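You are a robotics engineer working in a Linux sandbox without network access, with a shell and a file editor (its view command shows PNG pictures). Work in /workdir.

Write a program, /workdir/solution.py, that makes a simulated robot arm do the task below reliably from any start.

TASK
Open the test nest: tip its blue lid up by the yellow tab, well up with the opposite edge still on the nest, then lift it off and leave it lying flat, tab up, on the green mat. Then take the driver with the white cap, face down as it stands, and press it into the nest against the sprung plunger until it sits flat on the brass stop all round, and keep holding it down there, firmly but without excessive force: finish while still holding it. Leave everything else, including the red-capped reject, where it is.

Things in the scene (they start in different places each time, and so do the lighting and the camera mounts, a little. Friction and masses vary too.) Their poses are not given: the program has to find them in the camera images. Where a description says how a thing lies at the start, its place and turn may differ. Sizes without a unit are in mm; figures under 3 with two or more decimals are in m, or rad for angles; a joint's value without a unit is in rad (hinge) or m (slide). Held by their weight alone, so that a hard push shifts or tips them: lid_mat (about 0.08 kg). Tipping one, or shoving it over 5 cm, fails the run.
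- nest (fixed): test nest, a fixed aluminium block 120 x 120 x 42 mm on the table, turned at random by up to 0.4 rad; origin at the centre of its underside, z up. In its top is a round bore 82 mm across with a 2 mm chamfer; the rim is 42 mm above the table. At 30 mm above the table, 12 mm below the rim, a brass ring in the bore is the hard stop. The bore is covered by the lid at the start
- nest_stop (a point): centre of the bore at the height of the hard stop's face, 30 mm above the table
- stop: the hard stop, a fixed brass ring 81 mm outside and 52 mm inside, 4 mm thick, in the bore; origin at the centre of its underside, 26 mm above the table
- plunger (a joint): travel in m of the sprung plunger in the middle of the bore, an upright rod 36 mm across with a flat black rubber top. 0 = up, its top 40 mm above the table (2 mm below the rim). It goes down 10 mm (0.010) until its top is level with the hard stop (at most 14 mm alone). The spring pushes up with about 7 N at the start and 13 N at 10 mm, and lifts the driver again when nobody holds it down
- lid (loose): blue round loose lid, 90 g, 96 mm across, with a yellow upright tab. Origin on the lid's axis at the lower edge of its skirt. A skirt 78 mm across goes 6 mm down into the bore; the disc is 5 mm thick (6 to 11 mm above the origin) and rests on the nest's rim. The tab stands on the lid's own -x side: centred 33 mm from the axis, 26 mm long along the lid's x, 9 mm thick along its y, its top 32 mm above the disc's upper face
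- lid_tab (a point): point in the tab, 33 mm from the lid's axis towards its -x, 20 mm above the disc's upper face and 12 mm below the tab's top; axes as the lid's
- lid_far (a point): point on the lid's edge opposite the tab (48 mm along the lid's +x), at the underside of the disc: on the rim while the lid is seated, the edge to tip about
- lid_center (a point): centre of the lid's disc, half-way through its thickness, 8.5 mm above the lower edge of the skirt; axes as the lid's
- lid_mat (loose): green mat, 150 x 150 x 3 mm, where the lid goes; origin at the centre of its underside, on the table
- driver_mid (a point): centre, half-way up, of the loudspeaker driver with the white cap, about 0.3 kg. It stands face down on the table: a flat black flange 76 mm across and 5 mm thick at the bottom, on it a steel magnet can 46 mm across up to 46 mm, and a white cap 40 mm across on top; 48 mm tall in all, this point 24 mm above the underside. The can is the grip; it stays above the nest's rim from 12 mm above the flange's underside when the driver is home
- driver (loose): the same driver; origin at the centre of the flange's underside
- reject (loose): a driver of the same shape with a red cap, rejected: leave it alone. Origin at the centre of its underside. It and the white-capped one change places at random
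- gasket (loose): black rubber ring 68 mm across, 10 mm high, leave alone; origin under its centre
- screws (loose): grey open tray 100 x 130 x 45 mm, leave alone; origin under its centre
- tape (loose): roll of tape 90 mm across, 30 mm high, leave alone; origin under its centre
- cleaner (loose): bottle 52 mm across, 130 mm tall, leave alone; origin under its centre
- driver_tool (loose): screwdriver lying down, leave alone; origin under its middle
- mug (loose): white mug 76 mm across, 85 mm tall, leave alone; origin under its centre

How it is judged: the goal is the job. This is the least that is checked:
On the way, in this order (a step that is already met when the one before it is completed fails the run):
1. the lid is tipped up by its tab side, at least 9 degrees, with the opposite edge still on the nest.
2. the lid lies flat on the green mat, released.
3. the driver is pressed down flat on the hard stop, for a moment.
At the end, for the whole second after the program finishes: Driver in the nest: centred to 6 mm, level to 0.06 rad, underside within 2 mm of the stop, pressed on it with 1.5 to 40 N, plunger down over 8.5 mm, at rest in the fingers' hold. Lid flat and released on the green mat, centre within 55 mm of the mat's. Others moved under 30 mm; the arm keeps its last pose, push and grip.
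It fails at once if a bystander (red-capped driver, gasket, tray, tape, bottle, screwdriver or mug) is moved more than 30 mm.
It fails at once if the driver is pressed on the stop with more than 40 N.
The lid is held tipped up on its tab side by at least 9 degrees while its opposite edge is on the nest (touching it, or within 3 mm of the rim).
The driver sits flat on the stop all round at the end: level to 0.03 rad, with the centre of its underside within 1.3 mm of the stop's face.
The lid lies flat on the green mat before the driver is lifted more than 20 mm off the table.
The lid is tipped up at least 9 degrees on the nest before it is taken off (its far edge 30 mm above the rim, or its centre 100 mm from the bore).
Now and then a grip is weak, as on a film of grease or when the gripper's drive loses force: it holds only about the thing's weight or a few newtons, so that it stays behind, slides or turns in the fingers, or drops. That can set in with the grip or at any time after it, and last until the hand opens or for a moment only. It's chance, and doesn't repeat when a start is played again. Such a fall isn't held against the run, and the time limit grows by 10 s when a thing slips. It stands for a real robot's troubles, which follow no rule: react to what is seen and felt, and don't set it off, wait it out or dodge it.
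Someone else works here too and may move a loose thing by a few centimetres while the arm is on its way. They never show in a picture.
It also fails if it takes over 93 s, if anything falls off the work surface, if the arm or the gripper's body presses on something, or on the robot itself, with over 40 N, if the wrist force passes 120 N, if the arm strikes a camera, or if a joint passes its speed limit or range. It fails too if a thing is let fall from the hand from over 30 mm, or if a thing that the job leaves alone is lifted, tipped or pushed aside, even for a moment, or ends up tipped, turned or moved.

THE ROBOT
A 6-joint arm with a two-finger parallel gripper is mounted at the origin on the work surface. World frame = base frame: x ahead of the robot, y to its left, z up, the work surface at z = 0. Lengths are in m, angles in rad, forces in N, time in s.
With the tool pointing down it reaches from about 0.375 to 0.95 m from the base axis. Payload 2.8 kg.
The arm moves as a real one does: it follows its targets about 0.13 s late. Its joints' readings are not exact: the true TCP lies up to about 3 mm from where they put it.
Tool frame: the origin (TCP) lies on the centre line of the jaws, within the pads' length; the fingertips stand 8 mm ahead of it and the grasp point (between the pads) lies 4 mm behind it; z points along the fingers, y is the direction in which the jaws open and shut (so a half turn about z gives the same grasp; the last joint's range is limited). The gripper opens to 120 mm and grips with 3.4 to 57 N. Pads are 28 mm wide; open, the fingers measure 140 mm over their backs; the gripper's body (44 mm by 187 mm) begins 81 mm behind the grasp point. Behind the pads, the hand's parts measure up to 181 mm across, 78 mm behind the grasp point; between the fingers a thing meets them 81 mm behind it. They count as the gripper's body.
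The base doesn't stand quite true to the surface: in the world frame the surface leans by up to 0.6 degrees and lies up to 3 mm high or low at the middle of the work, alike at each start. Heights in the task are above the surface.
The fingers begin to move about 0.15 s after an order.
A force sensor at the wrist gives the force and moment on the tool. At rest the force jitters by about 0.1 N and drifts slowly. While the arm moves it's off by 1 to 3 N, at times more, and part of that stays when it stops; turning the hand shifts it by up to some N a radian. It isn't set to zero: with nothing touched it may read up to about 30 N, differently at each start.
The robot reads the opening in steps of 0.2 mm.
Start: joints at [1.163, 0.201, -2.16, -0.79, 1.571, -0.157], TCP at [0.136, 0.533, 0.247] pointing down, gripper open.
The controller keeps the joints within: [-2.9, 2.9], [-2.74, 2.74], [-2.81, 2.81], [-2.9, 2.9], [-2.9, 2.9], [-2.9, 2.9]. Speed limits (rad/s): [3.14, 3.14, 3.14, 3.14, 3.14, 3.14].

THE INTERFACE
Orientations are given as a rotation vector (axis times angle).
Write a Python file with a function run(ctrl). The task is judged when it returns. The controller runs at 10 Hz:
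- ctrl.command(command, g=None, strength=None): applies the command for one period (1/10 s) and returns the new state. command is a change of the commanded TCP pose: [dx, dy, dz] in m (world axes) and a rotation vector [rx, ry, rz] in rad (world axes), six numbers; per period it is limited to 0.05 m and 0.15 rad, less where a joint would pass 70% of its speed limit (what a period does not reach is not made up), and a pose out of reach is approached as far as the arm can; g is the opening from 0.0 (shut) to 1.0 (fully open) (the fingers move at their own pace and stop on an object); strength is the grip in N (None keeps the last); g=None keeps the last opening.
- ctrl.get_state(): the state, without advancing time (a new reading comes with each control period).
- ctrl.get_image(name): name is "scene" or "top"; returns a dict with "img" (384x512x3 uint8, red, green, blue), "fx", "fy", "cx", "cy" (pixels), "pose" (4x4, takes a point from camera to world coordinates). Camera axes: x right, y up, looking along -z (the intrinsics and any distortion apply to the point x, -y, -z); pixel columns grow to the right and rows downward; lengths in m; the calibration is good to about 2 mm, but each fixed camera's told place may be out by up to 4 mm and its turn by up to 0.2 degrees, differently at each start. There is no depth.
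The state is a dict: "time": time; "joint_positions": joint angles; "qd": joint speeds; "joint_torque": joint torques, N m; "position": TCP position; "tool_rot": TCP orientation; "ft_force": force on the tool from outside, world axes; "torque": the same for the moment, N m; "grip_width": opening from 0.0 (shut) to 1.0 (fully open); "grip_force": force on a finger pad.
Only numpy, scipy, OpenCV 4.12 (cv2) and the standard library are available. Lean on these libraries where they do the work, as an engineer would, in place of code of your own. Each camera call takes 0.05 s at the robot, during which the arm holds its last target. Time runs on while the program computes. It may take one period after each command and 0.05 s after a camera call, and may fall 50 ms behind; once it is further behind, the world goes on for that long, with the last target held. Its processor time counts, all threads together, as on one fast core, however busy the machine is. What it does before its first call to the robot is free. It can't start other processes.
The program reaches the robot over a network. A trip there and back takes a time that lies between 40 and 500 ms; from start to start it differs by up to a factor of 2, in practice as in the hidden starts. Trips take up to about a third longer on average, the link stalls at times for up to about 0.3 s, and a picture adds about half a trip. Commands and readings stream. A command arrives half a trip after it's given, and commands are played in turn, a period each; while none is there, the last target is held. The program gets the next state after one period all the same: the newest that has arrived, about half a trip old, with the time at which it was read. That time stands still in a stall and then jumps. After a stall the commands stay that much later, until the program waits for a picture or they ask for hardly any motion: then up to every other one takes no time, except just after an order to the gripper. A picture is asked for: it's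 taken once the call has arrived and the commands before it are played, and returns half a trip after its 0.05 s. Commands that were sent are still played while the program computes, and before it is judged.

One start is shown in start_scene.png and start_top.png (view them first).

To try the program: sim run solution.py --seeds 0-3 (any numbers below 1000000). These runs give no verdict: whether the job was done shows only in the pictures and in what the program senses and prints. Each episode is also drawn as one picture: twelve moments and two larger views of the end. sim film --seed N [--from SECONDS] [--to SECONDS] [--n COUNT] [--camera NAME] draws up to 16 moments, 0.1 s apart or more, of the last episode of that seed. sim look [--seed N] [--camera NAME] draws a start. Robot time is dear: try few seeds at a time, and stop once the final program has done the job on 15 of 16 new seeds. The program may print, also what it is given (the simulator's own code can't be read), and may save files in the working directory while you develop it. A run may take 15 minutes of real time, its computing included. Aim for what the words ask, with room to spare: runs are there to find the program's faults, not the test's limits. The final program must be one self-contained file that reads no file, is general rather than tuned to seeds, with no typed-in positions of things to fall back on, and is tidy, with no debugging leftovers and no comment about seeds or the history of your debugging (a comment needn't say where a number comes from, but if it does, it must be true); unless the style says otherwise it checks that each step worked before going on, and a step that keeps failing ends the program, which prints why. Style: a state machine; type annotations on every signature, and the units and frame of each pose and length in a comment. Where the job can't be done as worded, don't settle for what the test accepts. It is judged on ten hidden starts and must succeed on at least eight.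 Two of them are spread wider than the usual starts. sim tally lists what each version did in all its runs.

View /workdir/start_scene.png

View /workdir/start_top.png

```bash
cd /workdir; ls -la; sim --help; sim run --help; sim film --help; sim look --help; nproc; python3 -V
```

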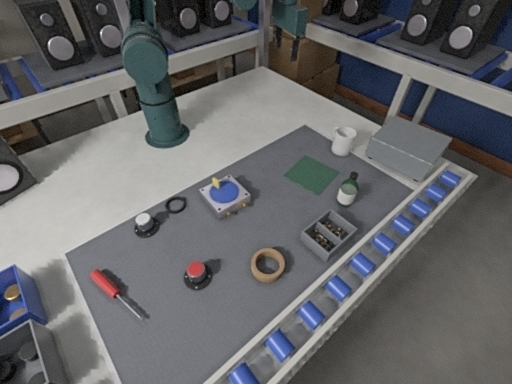

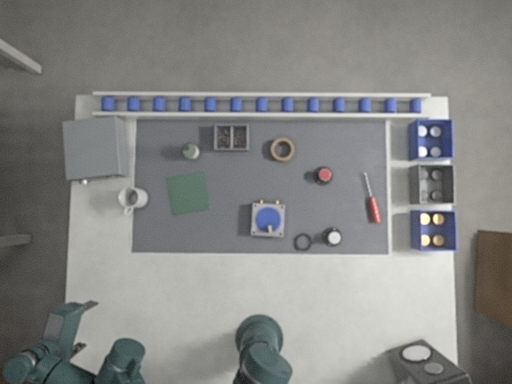

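```text
total 552
drwxr-xr-x  3 agent agent   4096 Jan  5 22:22 .
drwxr-xr-x 23 root  root    4096 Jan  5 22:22 ..
drwxr-xr-x  2 agent agent   4096 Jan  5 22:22 pics
-rw-r--r--  1 agent agent 299398 Jan  1  1970 start_scene.png
-rw-r--r--  1 agent agent 249846 Jan  1  1970 start_top.png
usage: sim [-h] {run,look,film,tally} ...

positional arguments:
  {run,look,film,tally}

options:
  -h, --help            show this help message and exit
usage: sim run [-h] [--seeds SEEDS] [--film] program

positional arguments:
  program

options:
  -h, --help     show this help message and exit
  --seeds SEEDS
  --film
usage: sim film [-h] [--seed SEED] [--from START] [--to STOP] [--n N]
                [--camera CAMERA]

options:
  -h, --help       show this help message and exit
  --seed SEED
  --from START
  --to STOP
  --n N
  --camera CAMERA
usage: sim look [-h] [--seed SEED] [--camera CAMERA]

options:
  -h, --help       show this help message and exit
  --seed SEED
  --camera CAMERA
4
Python 3.13.15
```

```bash
cd /workdir; mkdir -p data; cat > cap.py <<'E'
import numpy as np, pickle, time, os
def run(ctrl):
    s=ctrl.get_state(); print(s)
    d={'state':s,'scene':[],'top':[]}
    for i in range(3):
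        for n in('scene','top'):
            im=ctrl.get_image(n); d[n].append(im); print(n,ctrl.get_state()['time'])
    for n in('scene','top'): print({k:v for k,v in d[n][0].items() if k!='img'})
    for i in range(5):
        s=ctrl.command([0]*6); print(s['time'],s['ft_force'],s['torque'])
    k=len(os.listdir('/workdir/data'))
    name='/workdir/data/s_%d.pkl'%(int(d['top'][0]['img'].sum()))
    print(name)
    pickle.dump(d,open(name,'wb'))
E
time sim run cap.py --seeds 0-3; ls data pics
```

```text
seed 0: ran (4.33 s)
  peaks (forces smoothed over 0.04 s; joint_speed as a share of its limit): {'wrist_N': 0.25, 'joint_speed': 0.0}
  printed:
    {'time': 0.0, 'joint_positions': array([ 1.1626054 ,  0.2009499 , -2.16696637, -0.78567357,  1.57080511,
           -0.15742686]), 'qd': array([-2.15730923e-05,  4.04026497e-04, -1.65779216e-03,  1.94835457e-04,
           -8.53243091e-04, -1.34385960e-04]), 'joint_torque': array([-1.76489529e-01, -4.11150562e+01,  1.52822948e+01, -3.85556800e+00,
           -1.46379530e-02,  2.07901659e-02]), 'position': array([0.13474548, 0.52879993, 0.24245116]), 'tool_rot': array([ 2.47742198,  1.92280329, -0.01573549]), 'ft_force': array([ 2.61176873,  4.86551605, -8.13989598]), 'torque': array([ 0.12989367, -0.15920463, -0.05244432]), 'grip_force': 0.0, 'grip_width': 1.0005662891405729}
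    scene 0.2667
    top 0.65
    scene 1.025
    top 1.4167
    scene 1.8
    top 2.25
    {'fx': 277.34869215064515, 'fy': 277.34869215064515, 'cx': 255.16869522339854, 'cy': 195.7687243234547, 'pose': array([[ 0.62849126, -0.59305354,  0.5032755 ,  0.98636399],
           [ 0.77781291,  0.48120255, -0.40429097, -0.33059873],
           [-0.00241127,  0.64554752,  0.7637163 ,  0.7288247 ],
           [ 0.        ,  0.        ,  0.        ,  1.        ]])}
    {'fx': 307.38801060893235, 'fy': 307.38801060893235, 'cx': 257.6937994879217, 'cy': 188.22336335604226, 'pose': array([[-0.00591492,  0.99719299, -0.07464018,  0.47159451],
           [-0.99997418, -0.00559386,  0.0045098 ,  0.014678  ],
           [ 0.00407961,  0.07466493,  0.99720033,  1.20424163],
           [ 0.        ,  0.        ,  0.        ,  1.        ]])}
    2.3417 [ 2.71651357  4.85017205 -8.06172709] [ 0.13203585 -0.16426014 -0.05744637]
    2.4583 [ 2.86313538  4.80862581 -8.13865754] [ 0.12462041 -0.16679052 -0.05227037]
    2.5167 [ 2.66997181  4.82923083 -8.07771836] [ 0.13800391 -0.15690024 -0.05743924]
    2.625 [ 2.72362958  4.56258974 -8.14182948] [ 0.13756872 -0.15808166 -0.05699163]
    2.7417 [ 2.59433202  4.6873887  -8.2130596 ] [ 0.11854227 -0.15868182 -0.04124513]
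    /workdir/data/s_77911489.pkl
seed 1: ran (3.63 s)
  peaks (forces smoothed over 0.04 s; joint_speed as a share of its limit): {'wrist_N': 0.25, 'joint_speed': 0.0}
  printed:
    {'time': 0.0, 'joint_positions': array([ 1.16261799,  0.20096144, -2.16698393, -0.7856861 ,  1.57080867,
           -0.15739355]), 'qd': array([-0.00046193,  0.00071445, -0.00156387,  0.00043336,  0.00037214,
            0.00042125]), 'joint_torque': array([ -0.1650886 , -41.18399757,  15.30831571,  -3.84776031,
             0.04345863,   0.04871932]), 'position': array([0.13473536, 0.52879569, 0.24243942]), 'tool_rot': array([ 2.47743779,  1.9227744 , -0.01576072]), 'ft_force': array([ 0.68192572, -4.74845468, -2.10195061]), 'torque': array([-0.04543373,  0.02082074, -0.04644009]), 'grip_force': 0.0, 'grip_width': 1.0005662891405729}
    scene 0.2
    top 0.4917
    scene 0.7917
    top 1.075
    scene 1.3667
    top 1.6667
    {'fx': 277.34869215064515, 'fy': 277.34869215064515, 'cx': 255.16869522339854, 'cy': 195.7687243234547, 'pose': array([[ 0.65478639, -0.55555798,  0.51245499,  0.9881187 ],
           [ 0.75581114,  0.47943442, -0.44597327, -0.35266226],
           [ 0.00207545,  0.67933641,  0.73382405,  0.69239642],
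           [ 0.        ,  0.        ,  0.        ,  1.        ]])}
    {'fx': 307.38801060893235, 'fy': 307.38801060893235, 'cx': 257.6937994879217, 'cy': 188.22336335604226, 'pose': array([[-2.01967261e-02,  9.96242932e-01, -8.42146867e-02,
             4.56669978e-01],
           [-9.99795791e-01, -2.00672583e-02,  2.38364109e-03,
             2.45363729e-02],
           [ 6.84727720e-04,  8.42456311e-02,  9.96444783e-01,
             1.22694262e+00],
           [ 0.00000000e+00,  0.00000000e+00,  0.00000000e+00,
             1.00000000e+00]])}
    1.7667 [ 0.78578516 -4.54652971 -1.87867326] [-0.05558629  0.0117439  -0.04067226]
    1.8417 [ 0.65088082 -4.54528337 -1.88827266] [-0.05045787  0.00881754 -0.0464793 ]
    1.925 [ 0.55981257 -4.7339005  -1.90607975] [-0.03765323  0.0243232  -0.05047267]
    2.075 [ 0.65235706 -4.62425797 -1.9726822 ] [-0.035437    0.01178892 -0.05802115]
    2.1583 [ 0.5881405  -4.76157366 -1.98453057] [-0.04324043  0.0170136  -0.04819645]
    /workdir/data/s_67347516.pkl
seed 2: ran (4.83 s)
  peaks (forces smoothed over 0.04 s; joint_speed as a share of its limit): {'wrist_N': 0.25, 'joint_speed': 0.0}
  printed:
    {'time': 0.0, 'joint_positions': array([ 1.16263493,  0.20096187, -2.16697583, -0.78567474,  1.57079497,
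           -0.15738345]), 'qd': array([-5.41344026e-04,  3.16865737e-04, -6.15138130e-04,  6.89622439e-04,
            6.35842711e-05, -6.02625995e-04]), 'joint_torque': array([-1.76300661e-01, -4.12303407e+01,  1.52802403e+01, -3.85661608e+00,
           -9.86744385e-03, -3.81106423e-02]), 'position': array([0.13472984, 0.52879794, 0.24244063]), 'tool_rot': array([ 2.47742016,  1.92277447, -0.01575526]), 'ft_force': array([-0.19665472, -1.71900386, -7.014717  ]), 'torque': array([ 0.04955948,  0.10116774, -0.02475703]), 'grip_force': 0.0, 'grip_width': 1.0005662891405729}
    scene 0.3
    top 0.7917
    scene 1.2417
    top 1.7583
    scene 2.2167
    top 2.7
    {'fx': 277.34869215064515, 'fy': 277.34869215064515, 'cx': 255.16869522339854, 'cy': 195.7687243234547, 'pose': array([[ 0.61840777, -0.59185059,  0.51699585,  1.00625465],
           [ 0.78560537,  0.48225017, -0.38763253, -0.3260754 ],
           [-0.01990079,  0.64586968,  0.76318825,  0.71647391],
           [ 0.        ,  0.        ,  0.        ,  1.        ]])}
    {'fx': 307.38801060893235, 'fy': 307.38801060893235, 'cx': 257.6937994879217, 'cy': 188.22336335604226, 'pose': array([[ 0.0150379 ,  0.99676838, -0.07890918,  0.46636054],
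           [-0.99949083,  0.01720617,  0.02687052,  0.0424536 ],
           [ 0.02814141,  0.07846493,  0.9965196 ,  1.2299392 ],
           [ 0.        ,  0.        ,  0.        ,  1.        ]])}
    2.8083 [-0.09978269 -1.91398739 -6.59487957] [ 0.06133281  0.11045352 -0.02372713]
    2.9083 [-0.18030832 -1.7568757  -6.91514523] [ 0.0563932   0.09763136 -0.02988806]
    3.0083 [-0.06792158 -1.94551279 -6.9382552 ] [ 0.05563191  0.10355333 -0.02655993]
    3.1083 [-0.13379998 -1.89207524 -6.68532773] [ 0.06536656  0.09524689 -0.01565101]
    3.2083 [-0.0490721  -1.91608713 -6.96998791] [ 0.05738871  0.08716492 -0.01900112]
    /workdir/data/s_66998008.pkl
seed 3: ran (4.3 s)
  peaks (forces smoothed over 0.04 s; joint_speed as a share of its limit): {'wrist_N': 0.25, 'joint_speed': 0.0}
  printed:
    {'time': 0.0, 'joint_positions': array([ 1.16262272,  0.20095961, -2.1669884 , -0.78567617,  1.57082561,
           -0.15740019]), 'qd': array([-0.00064621,  0.00092036, -0.0009504 ,  0.00081638, -0.00044807,
           -0.00045308]), 'joint_torque': array([-2.20303600e-01, -4.13082018e+01,  1.52683960e+01, -3.79763289e+00,
            1.49418049e-02, -7.77904792e-03]), 'position': array([0.1347275 , 0.52879385, 0.24243641]), 'tool_rot': array([ 2.47743379,  1.92279367, -0.01579084]), 'ft_force': array([2.32999875, 0.06796951, 0.3686511 ]), 'torque': array([-0.0041955 , -0.03012979, -0.0107624 ]), 'grip_force': 0.0, 'grip_width': 1.0005662891405729}
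    scene 0.2833
    top 0.6333
    scene 1.075
    top 1.4417
    scene 1.8083
    top 2.2083
    {'fx': 277.34869215064515, 'fy': 277.34869215064515, 'cx': 255.16869522339854, 'cy': 195.7687243234547, 'pose': array([[ 0.62620024, -0.587919  ,  0.51207862,  1.00483318],
           [ 0.77961688,  0.47925756, -0.40312492, -0.34196575],
           [-0.00841275,  0.65166206,  0.75846278,  0.71763938],
           [ 0.        ,  0.        ,  0.        ,  1.        ]])}
    {'fx': 307.38801060893235, 'fy': 307.38801060893235, 'cx': 257.6937994879217, 'cy': 188.22336335604226, 'pose': array([[ 0.02328724,  0.99850352, -0.0494815 ,  0.47962924],
           [-0.99969454,  0.02284807, -0.00942268,  0.02553321],
           [-0.00827802,  0.04968582,  0.99873059,  1.23123875],
           [ 0.        ,  0.        ,  0.        ,  1.        ]])}
    2.3083 [2.17537517 0.06778194 0.01751525] [ 0.01181189 -0.02360969 -0.0251329 ]
    2.3833 [2.09295698 0.23905226 0.13968383] [ 0.00916307 -0.0257347  -0.01882283]
    2.475 [ 2.3489376  -0.04595952  0.28685233] [ 0.0147505  -0.03272683 -0.02521608]
    2.6083 [2.19756811 0.07647942 0.23955385] [ 0.01611621 -0.02817994 -0.01048198]
    2.6917 [ 2.28873005 -0.05218153  0.22755776] [ 0.00222158 -0.02699537 -0.01520658]
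    /workdir/data/s_74155544.pkl
seed 0 drawn, picture: /workdir/pics/film_4_0.png
seed 1 drawn, picture: /workdir/pics/film_4_1.png
seed 2 drawn, picture: /workdir/pics/film_4_2.png
seed 3 drawn, picture: /workdir/pics/film_4_3.png
4 run
data:
s_66998008.pkl
s_67347516.pkl
s_74155544.pkl
s_77911489.pkl

pics:
film_4_0.png
film_4_1.png
film_4_2.png
film_4_3.png

real	0m6.951s
user	0m0.018s
sys	0m0.007s
```

```bash
cd /workdir; mv data/s_77911489.pkl data/0.pkl; mv data/s_67347516.pkl data/1.pkl; mv data/s_66998008.pkl data/2.pkl; mv data/s_74155544.pkl data/3.pkl
cat > v.py <<'E'
import pickle,cv2,numpy as np
rows=[]
for k in range(4):
    d=pickle.load(open(f'data/{k}.pkl','rb'))
    a=cv2.resize(d['scene'][0]['img'][90:350,60:420],None,fx=2,fy=2,interpolation=cv2.INTER_CUBIC)
    b=cv2.resize(d['top'][0]['img'][100:274,110:410],None,fx=3,fy=3,interpolation=cv2.INTER_CUBIC)[:520]
    rows.append(np.hstack([a,b]))
cv2.imwrite('a.png',np.vstack(rows)[...,::-1])
E
python3 v.py
```

View /workdir/a.png

View /workdir/pics/film_4_0.png

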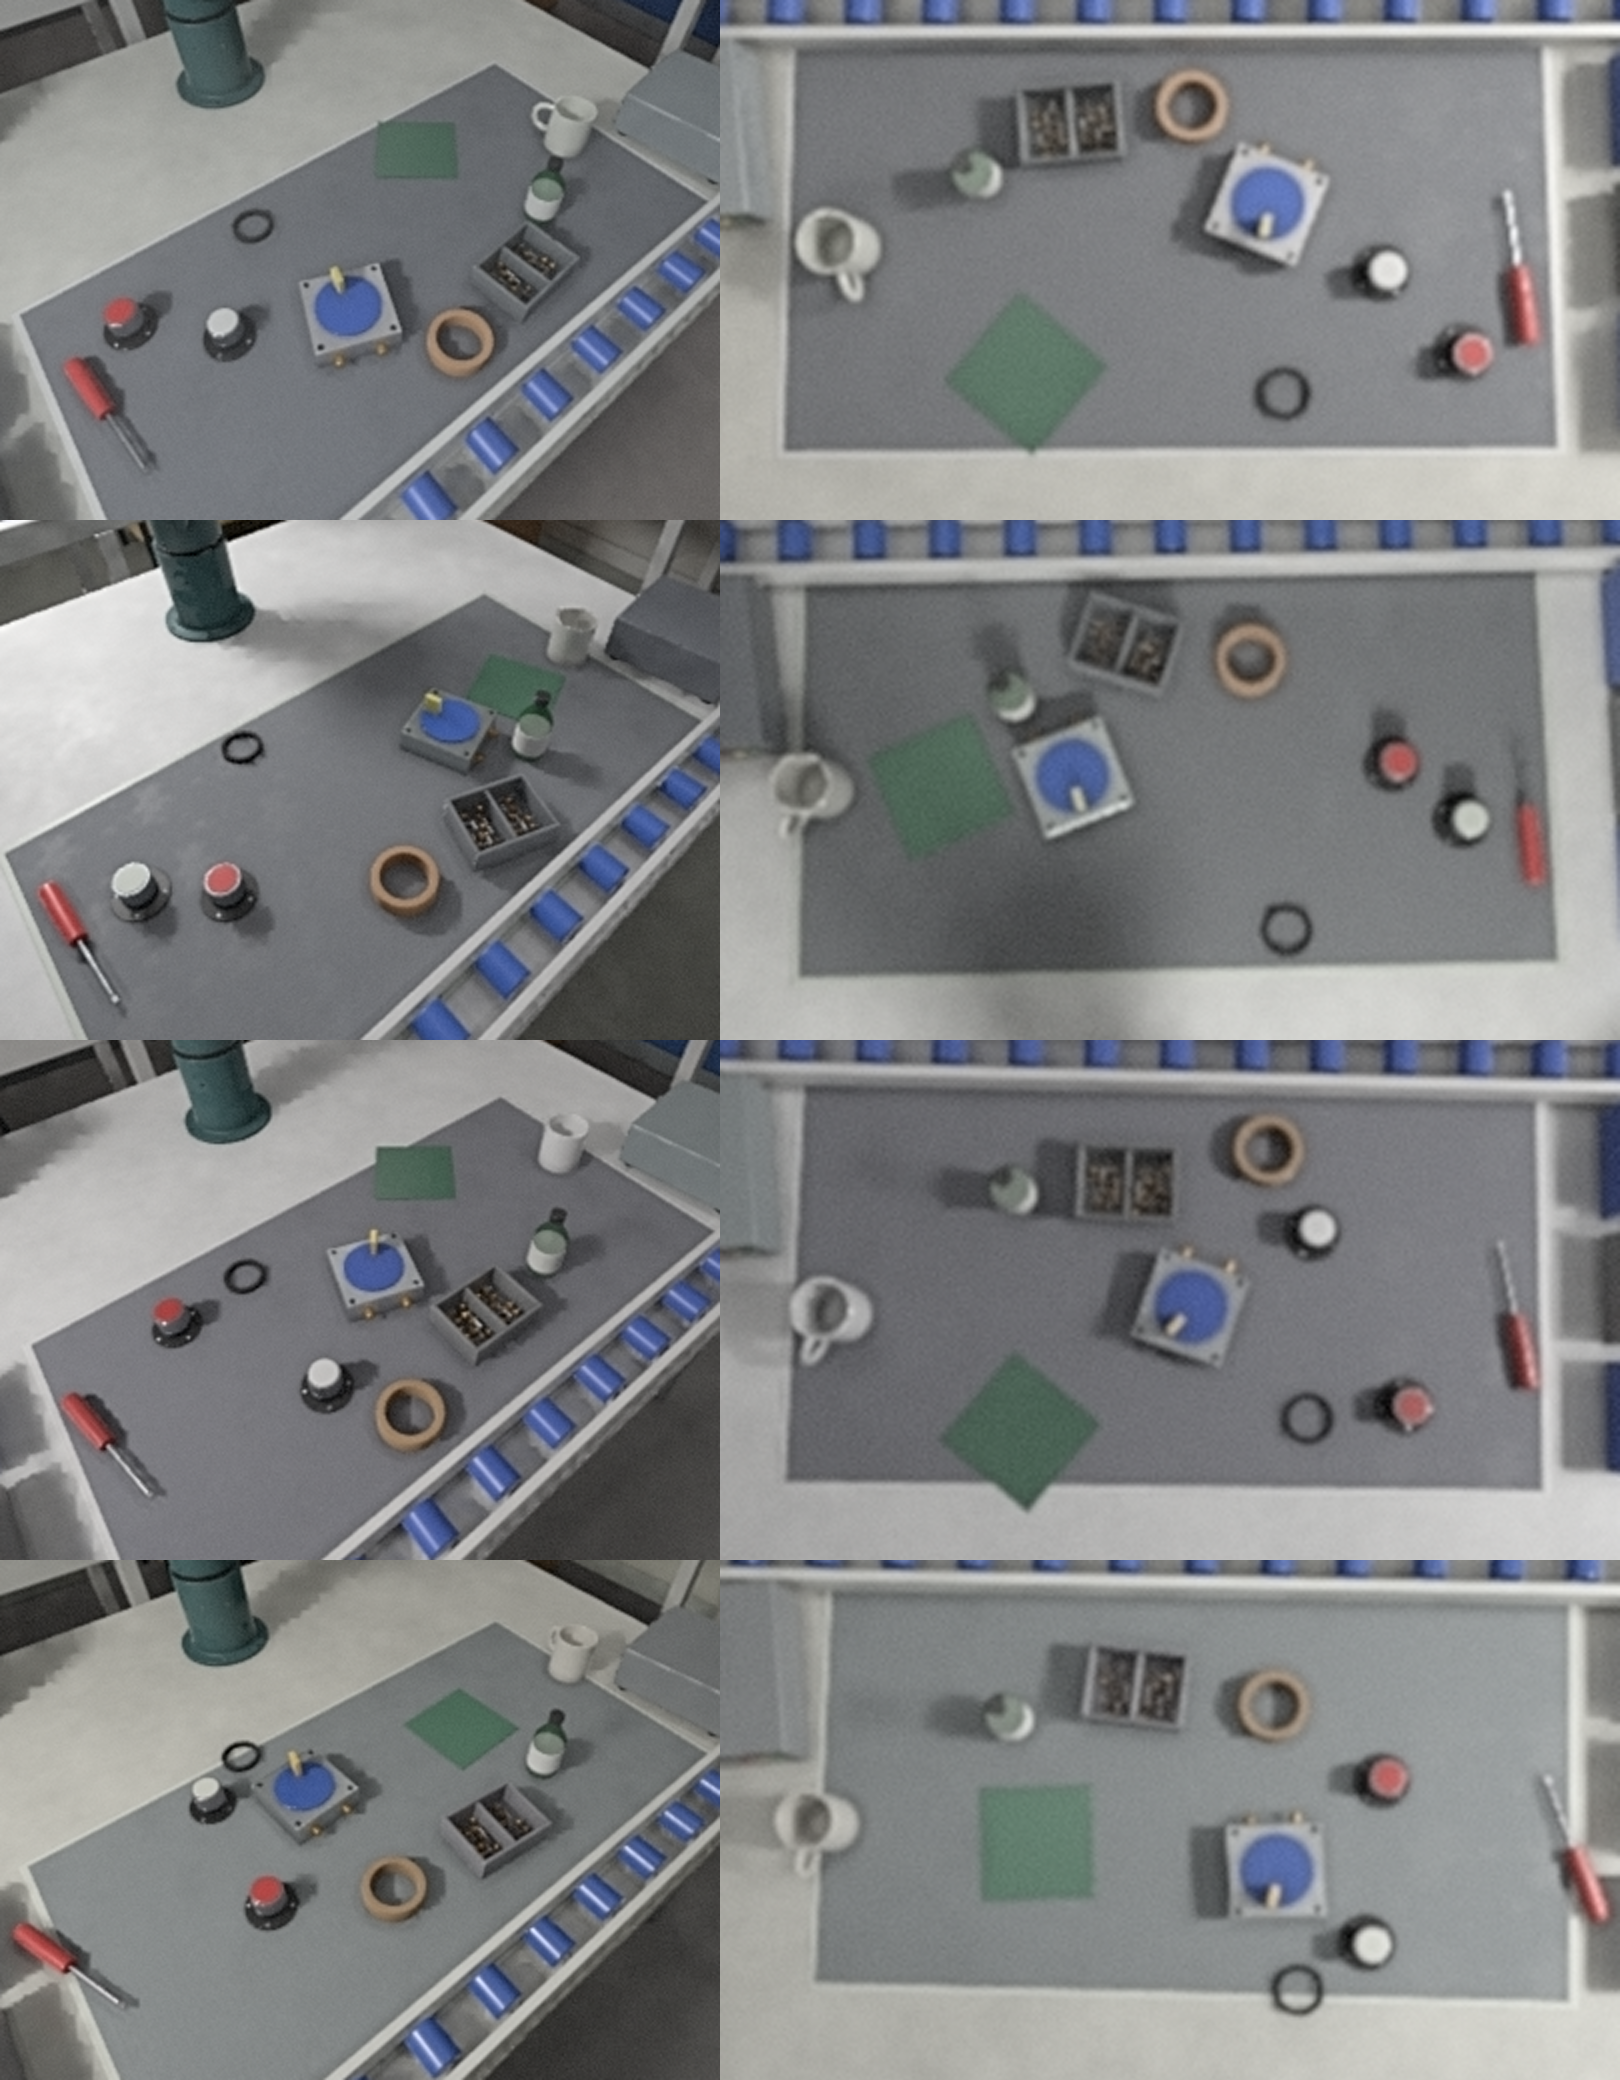

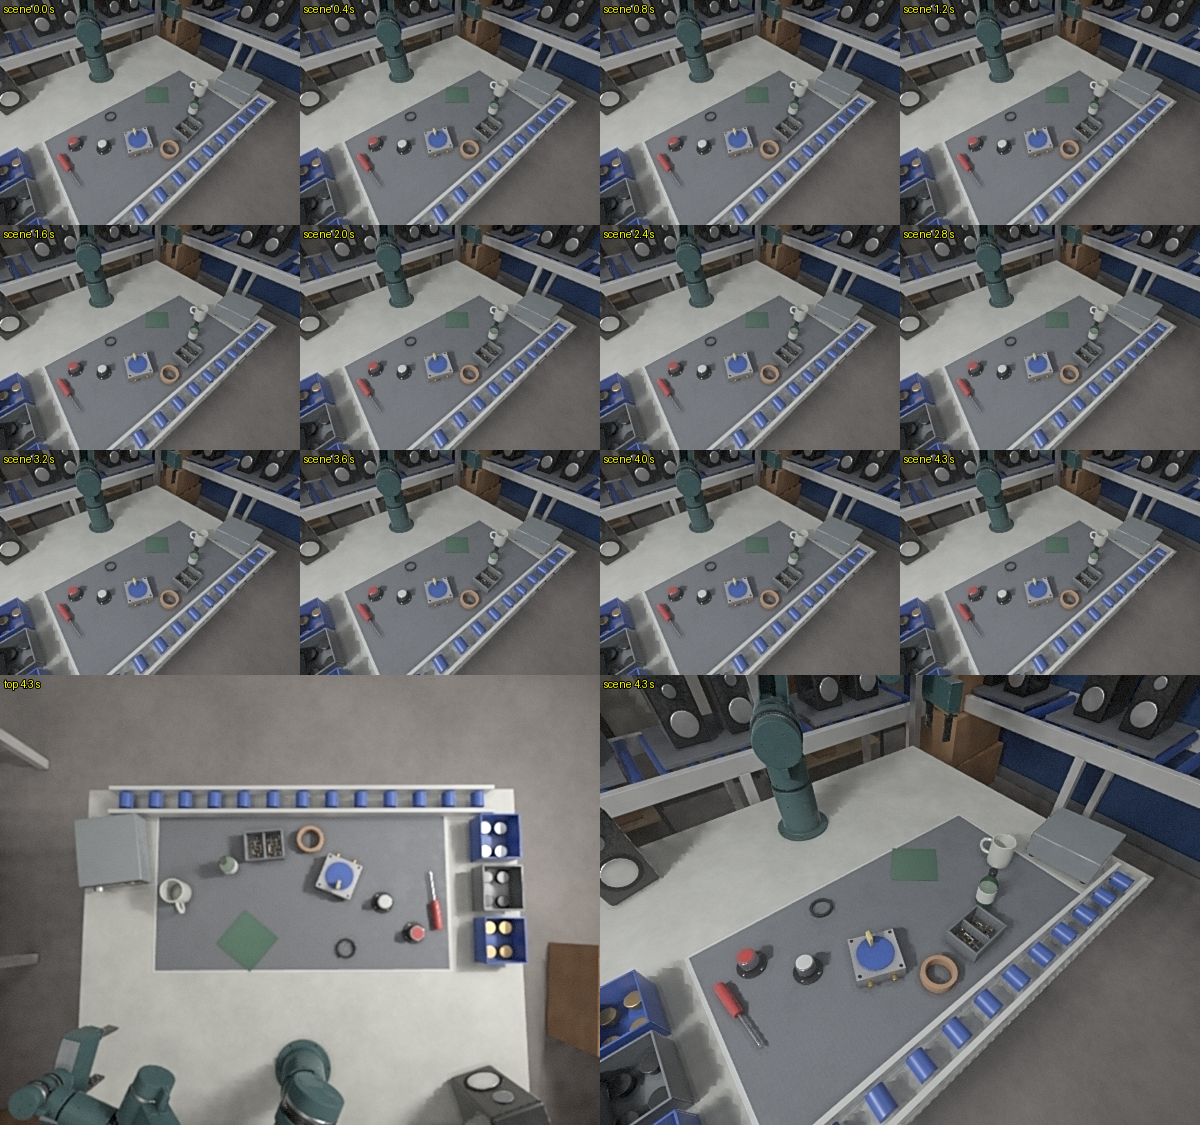

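```bash
cd /workdir; cat > cap.py <<'E'
import numpy as np, pickle
def run(ctrl):
    d={n:[ctrl.get_image(n)] for n in('scene','top')}
    name='/workdir/data/s_%d.pkl'%(int(d['top'][0]['img'].sum()))
    print(name)
    pickle.dump(d,open(name,'wb'))
E
sim run cap.py --seeds 4-15 > o.txt; i=4; for f in $(grep -o '/workdir/data/s_.*pkl' o.txt); do mv $f data/$i.pkl; i=$((i+1)); done
cat > v.py <<'E'
import pickle,cv2,numpy as np
A=[];B=[]
for k in range(4,16):
    d=pickle.load(open(f'data/{k}.pkl','rb'))
    A.append(cv2.resize(d['scene'][0]['img'][90:350,60:420],None,fx=1.5,fy=1.5,interpolation=cv2.INTER_CUBIC))
    B.append(cv2.resize(d['top'][0]['img'][90:284,100:420],None,fx=1.7,fy=1.7,interpolation=cv2.INTER_CUBIC))
for n,X in(('a',A),('b',B)):
    cv2.imwrite(n+'.png',np.vstack([np.hstack(X[i:i+3]) for i in range(0,12,3)])[...,::-1])
E
python3 v.py
```

View /workdir/a.png

View /workdir/b.png

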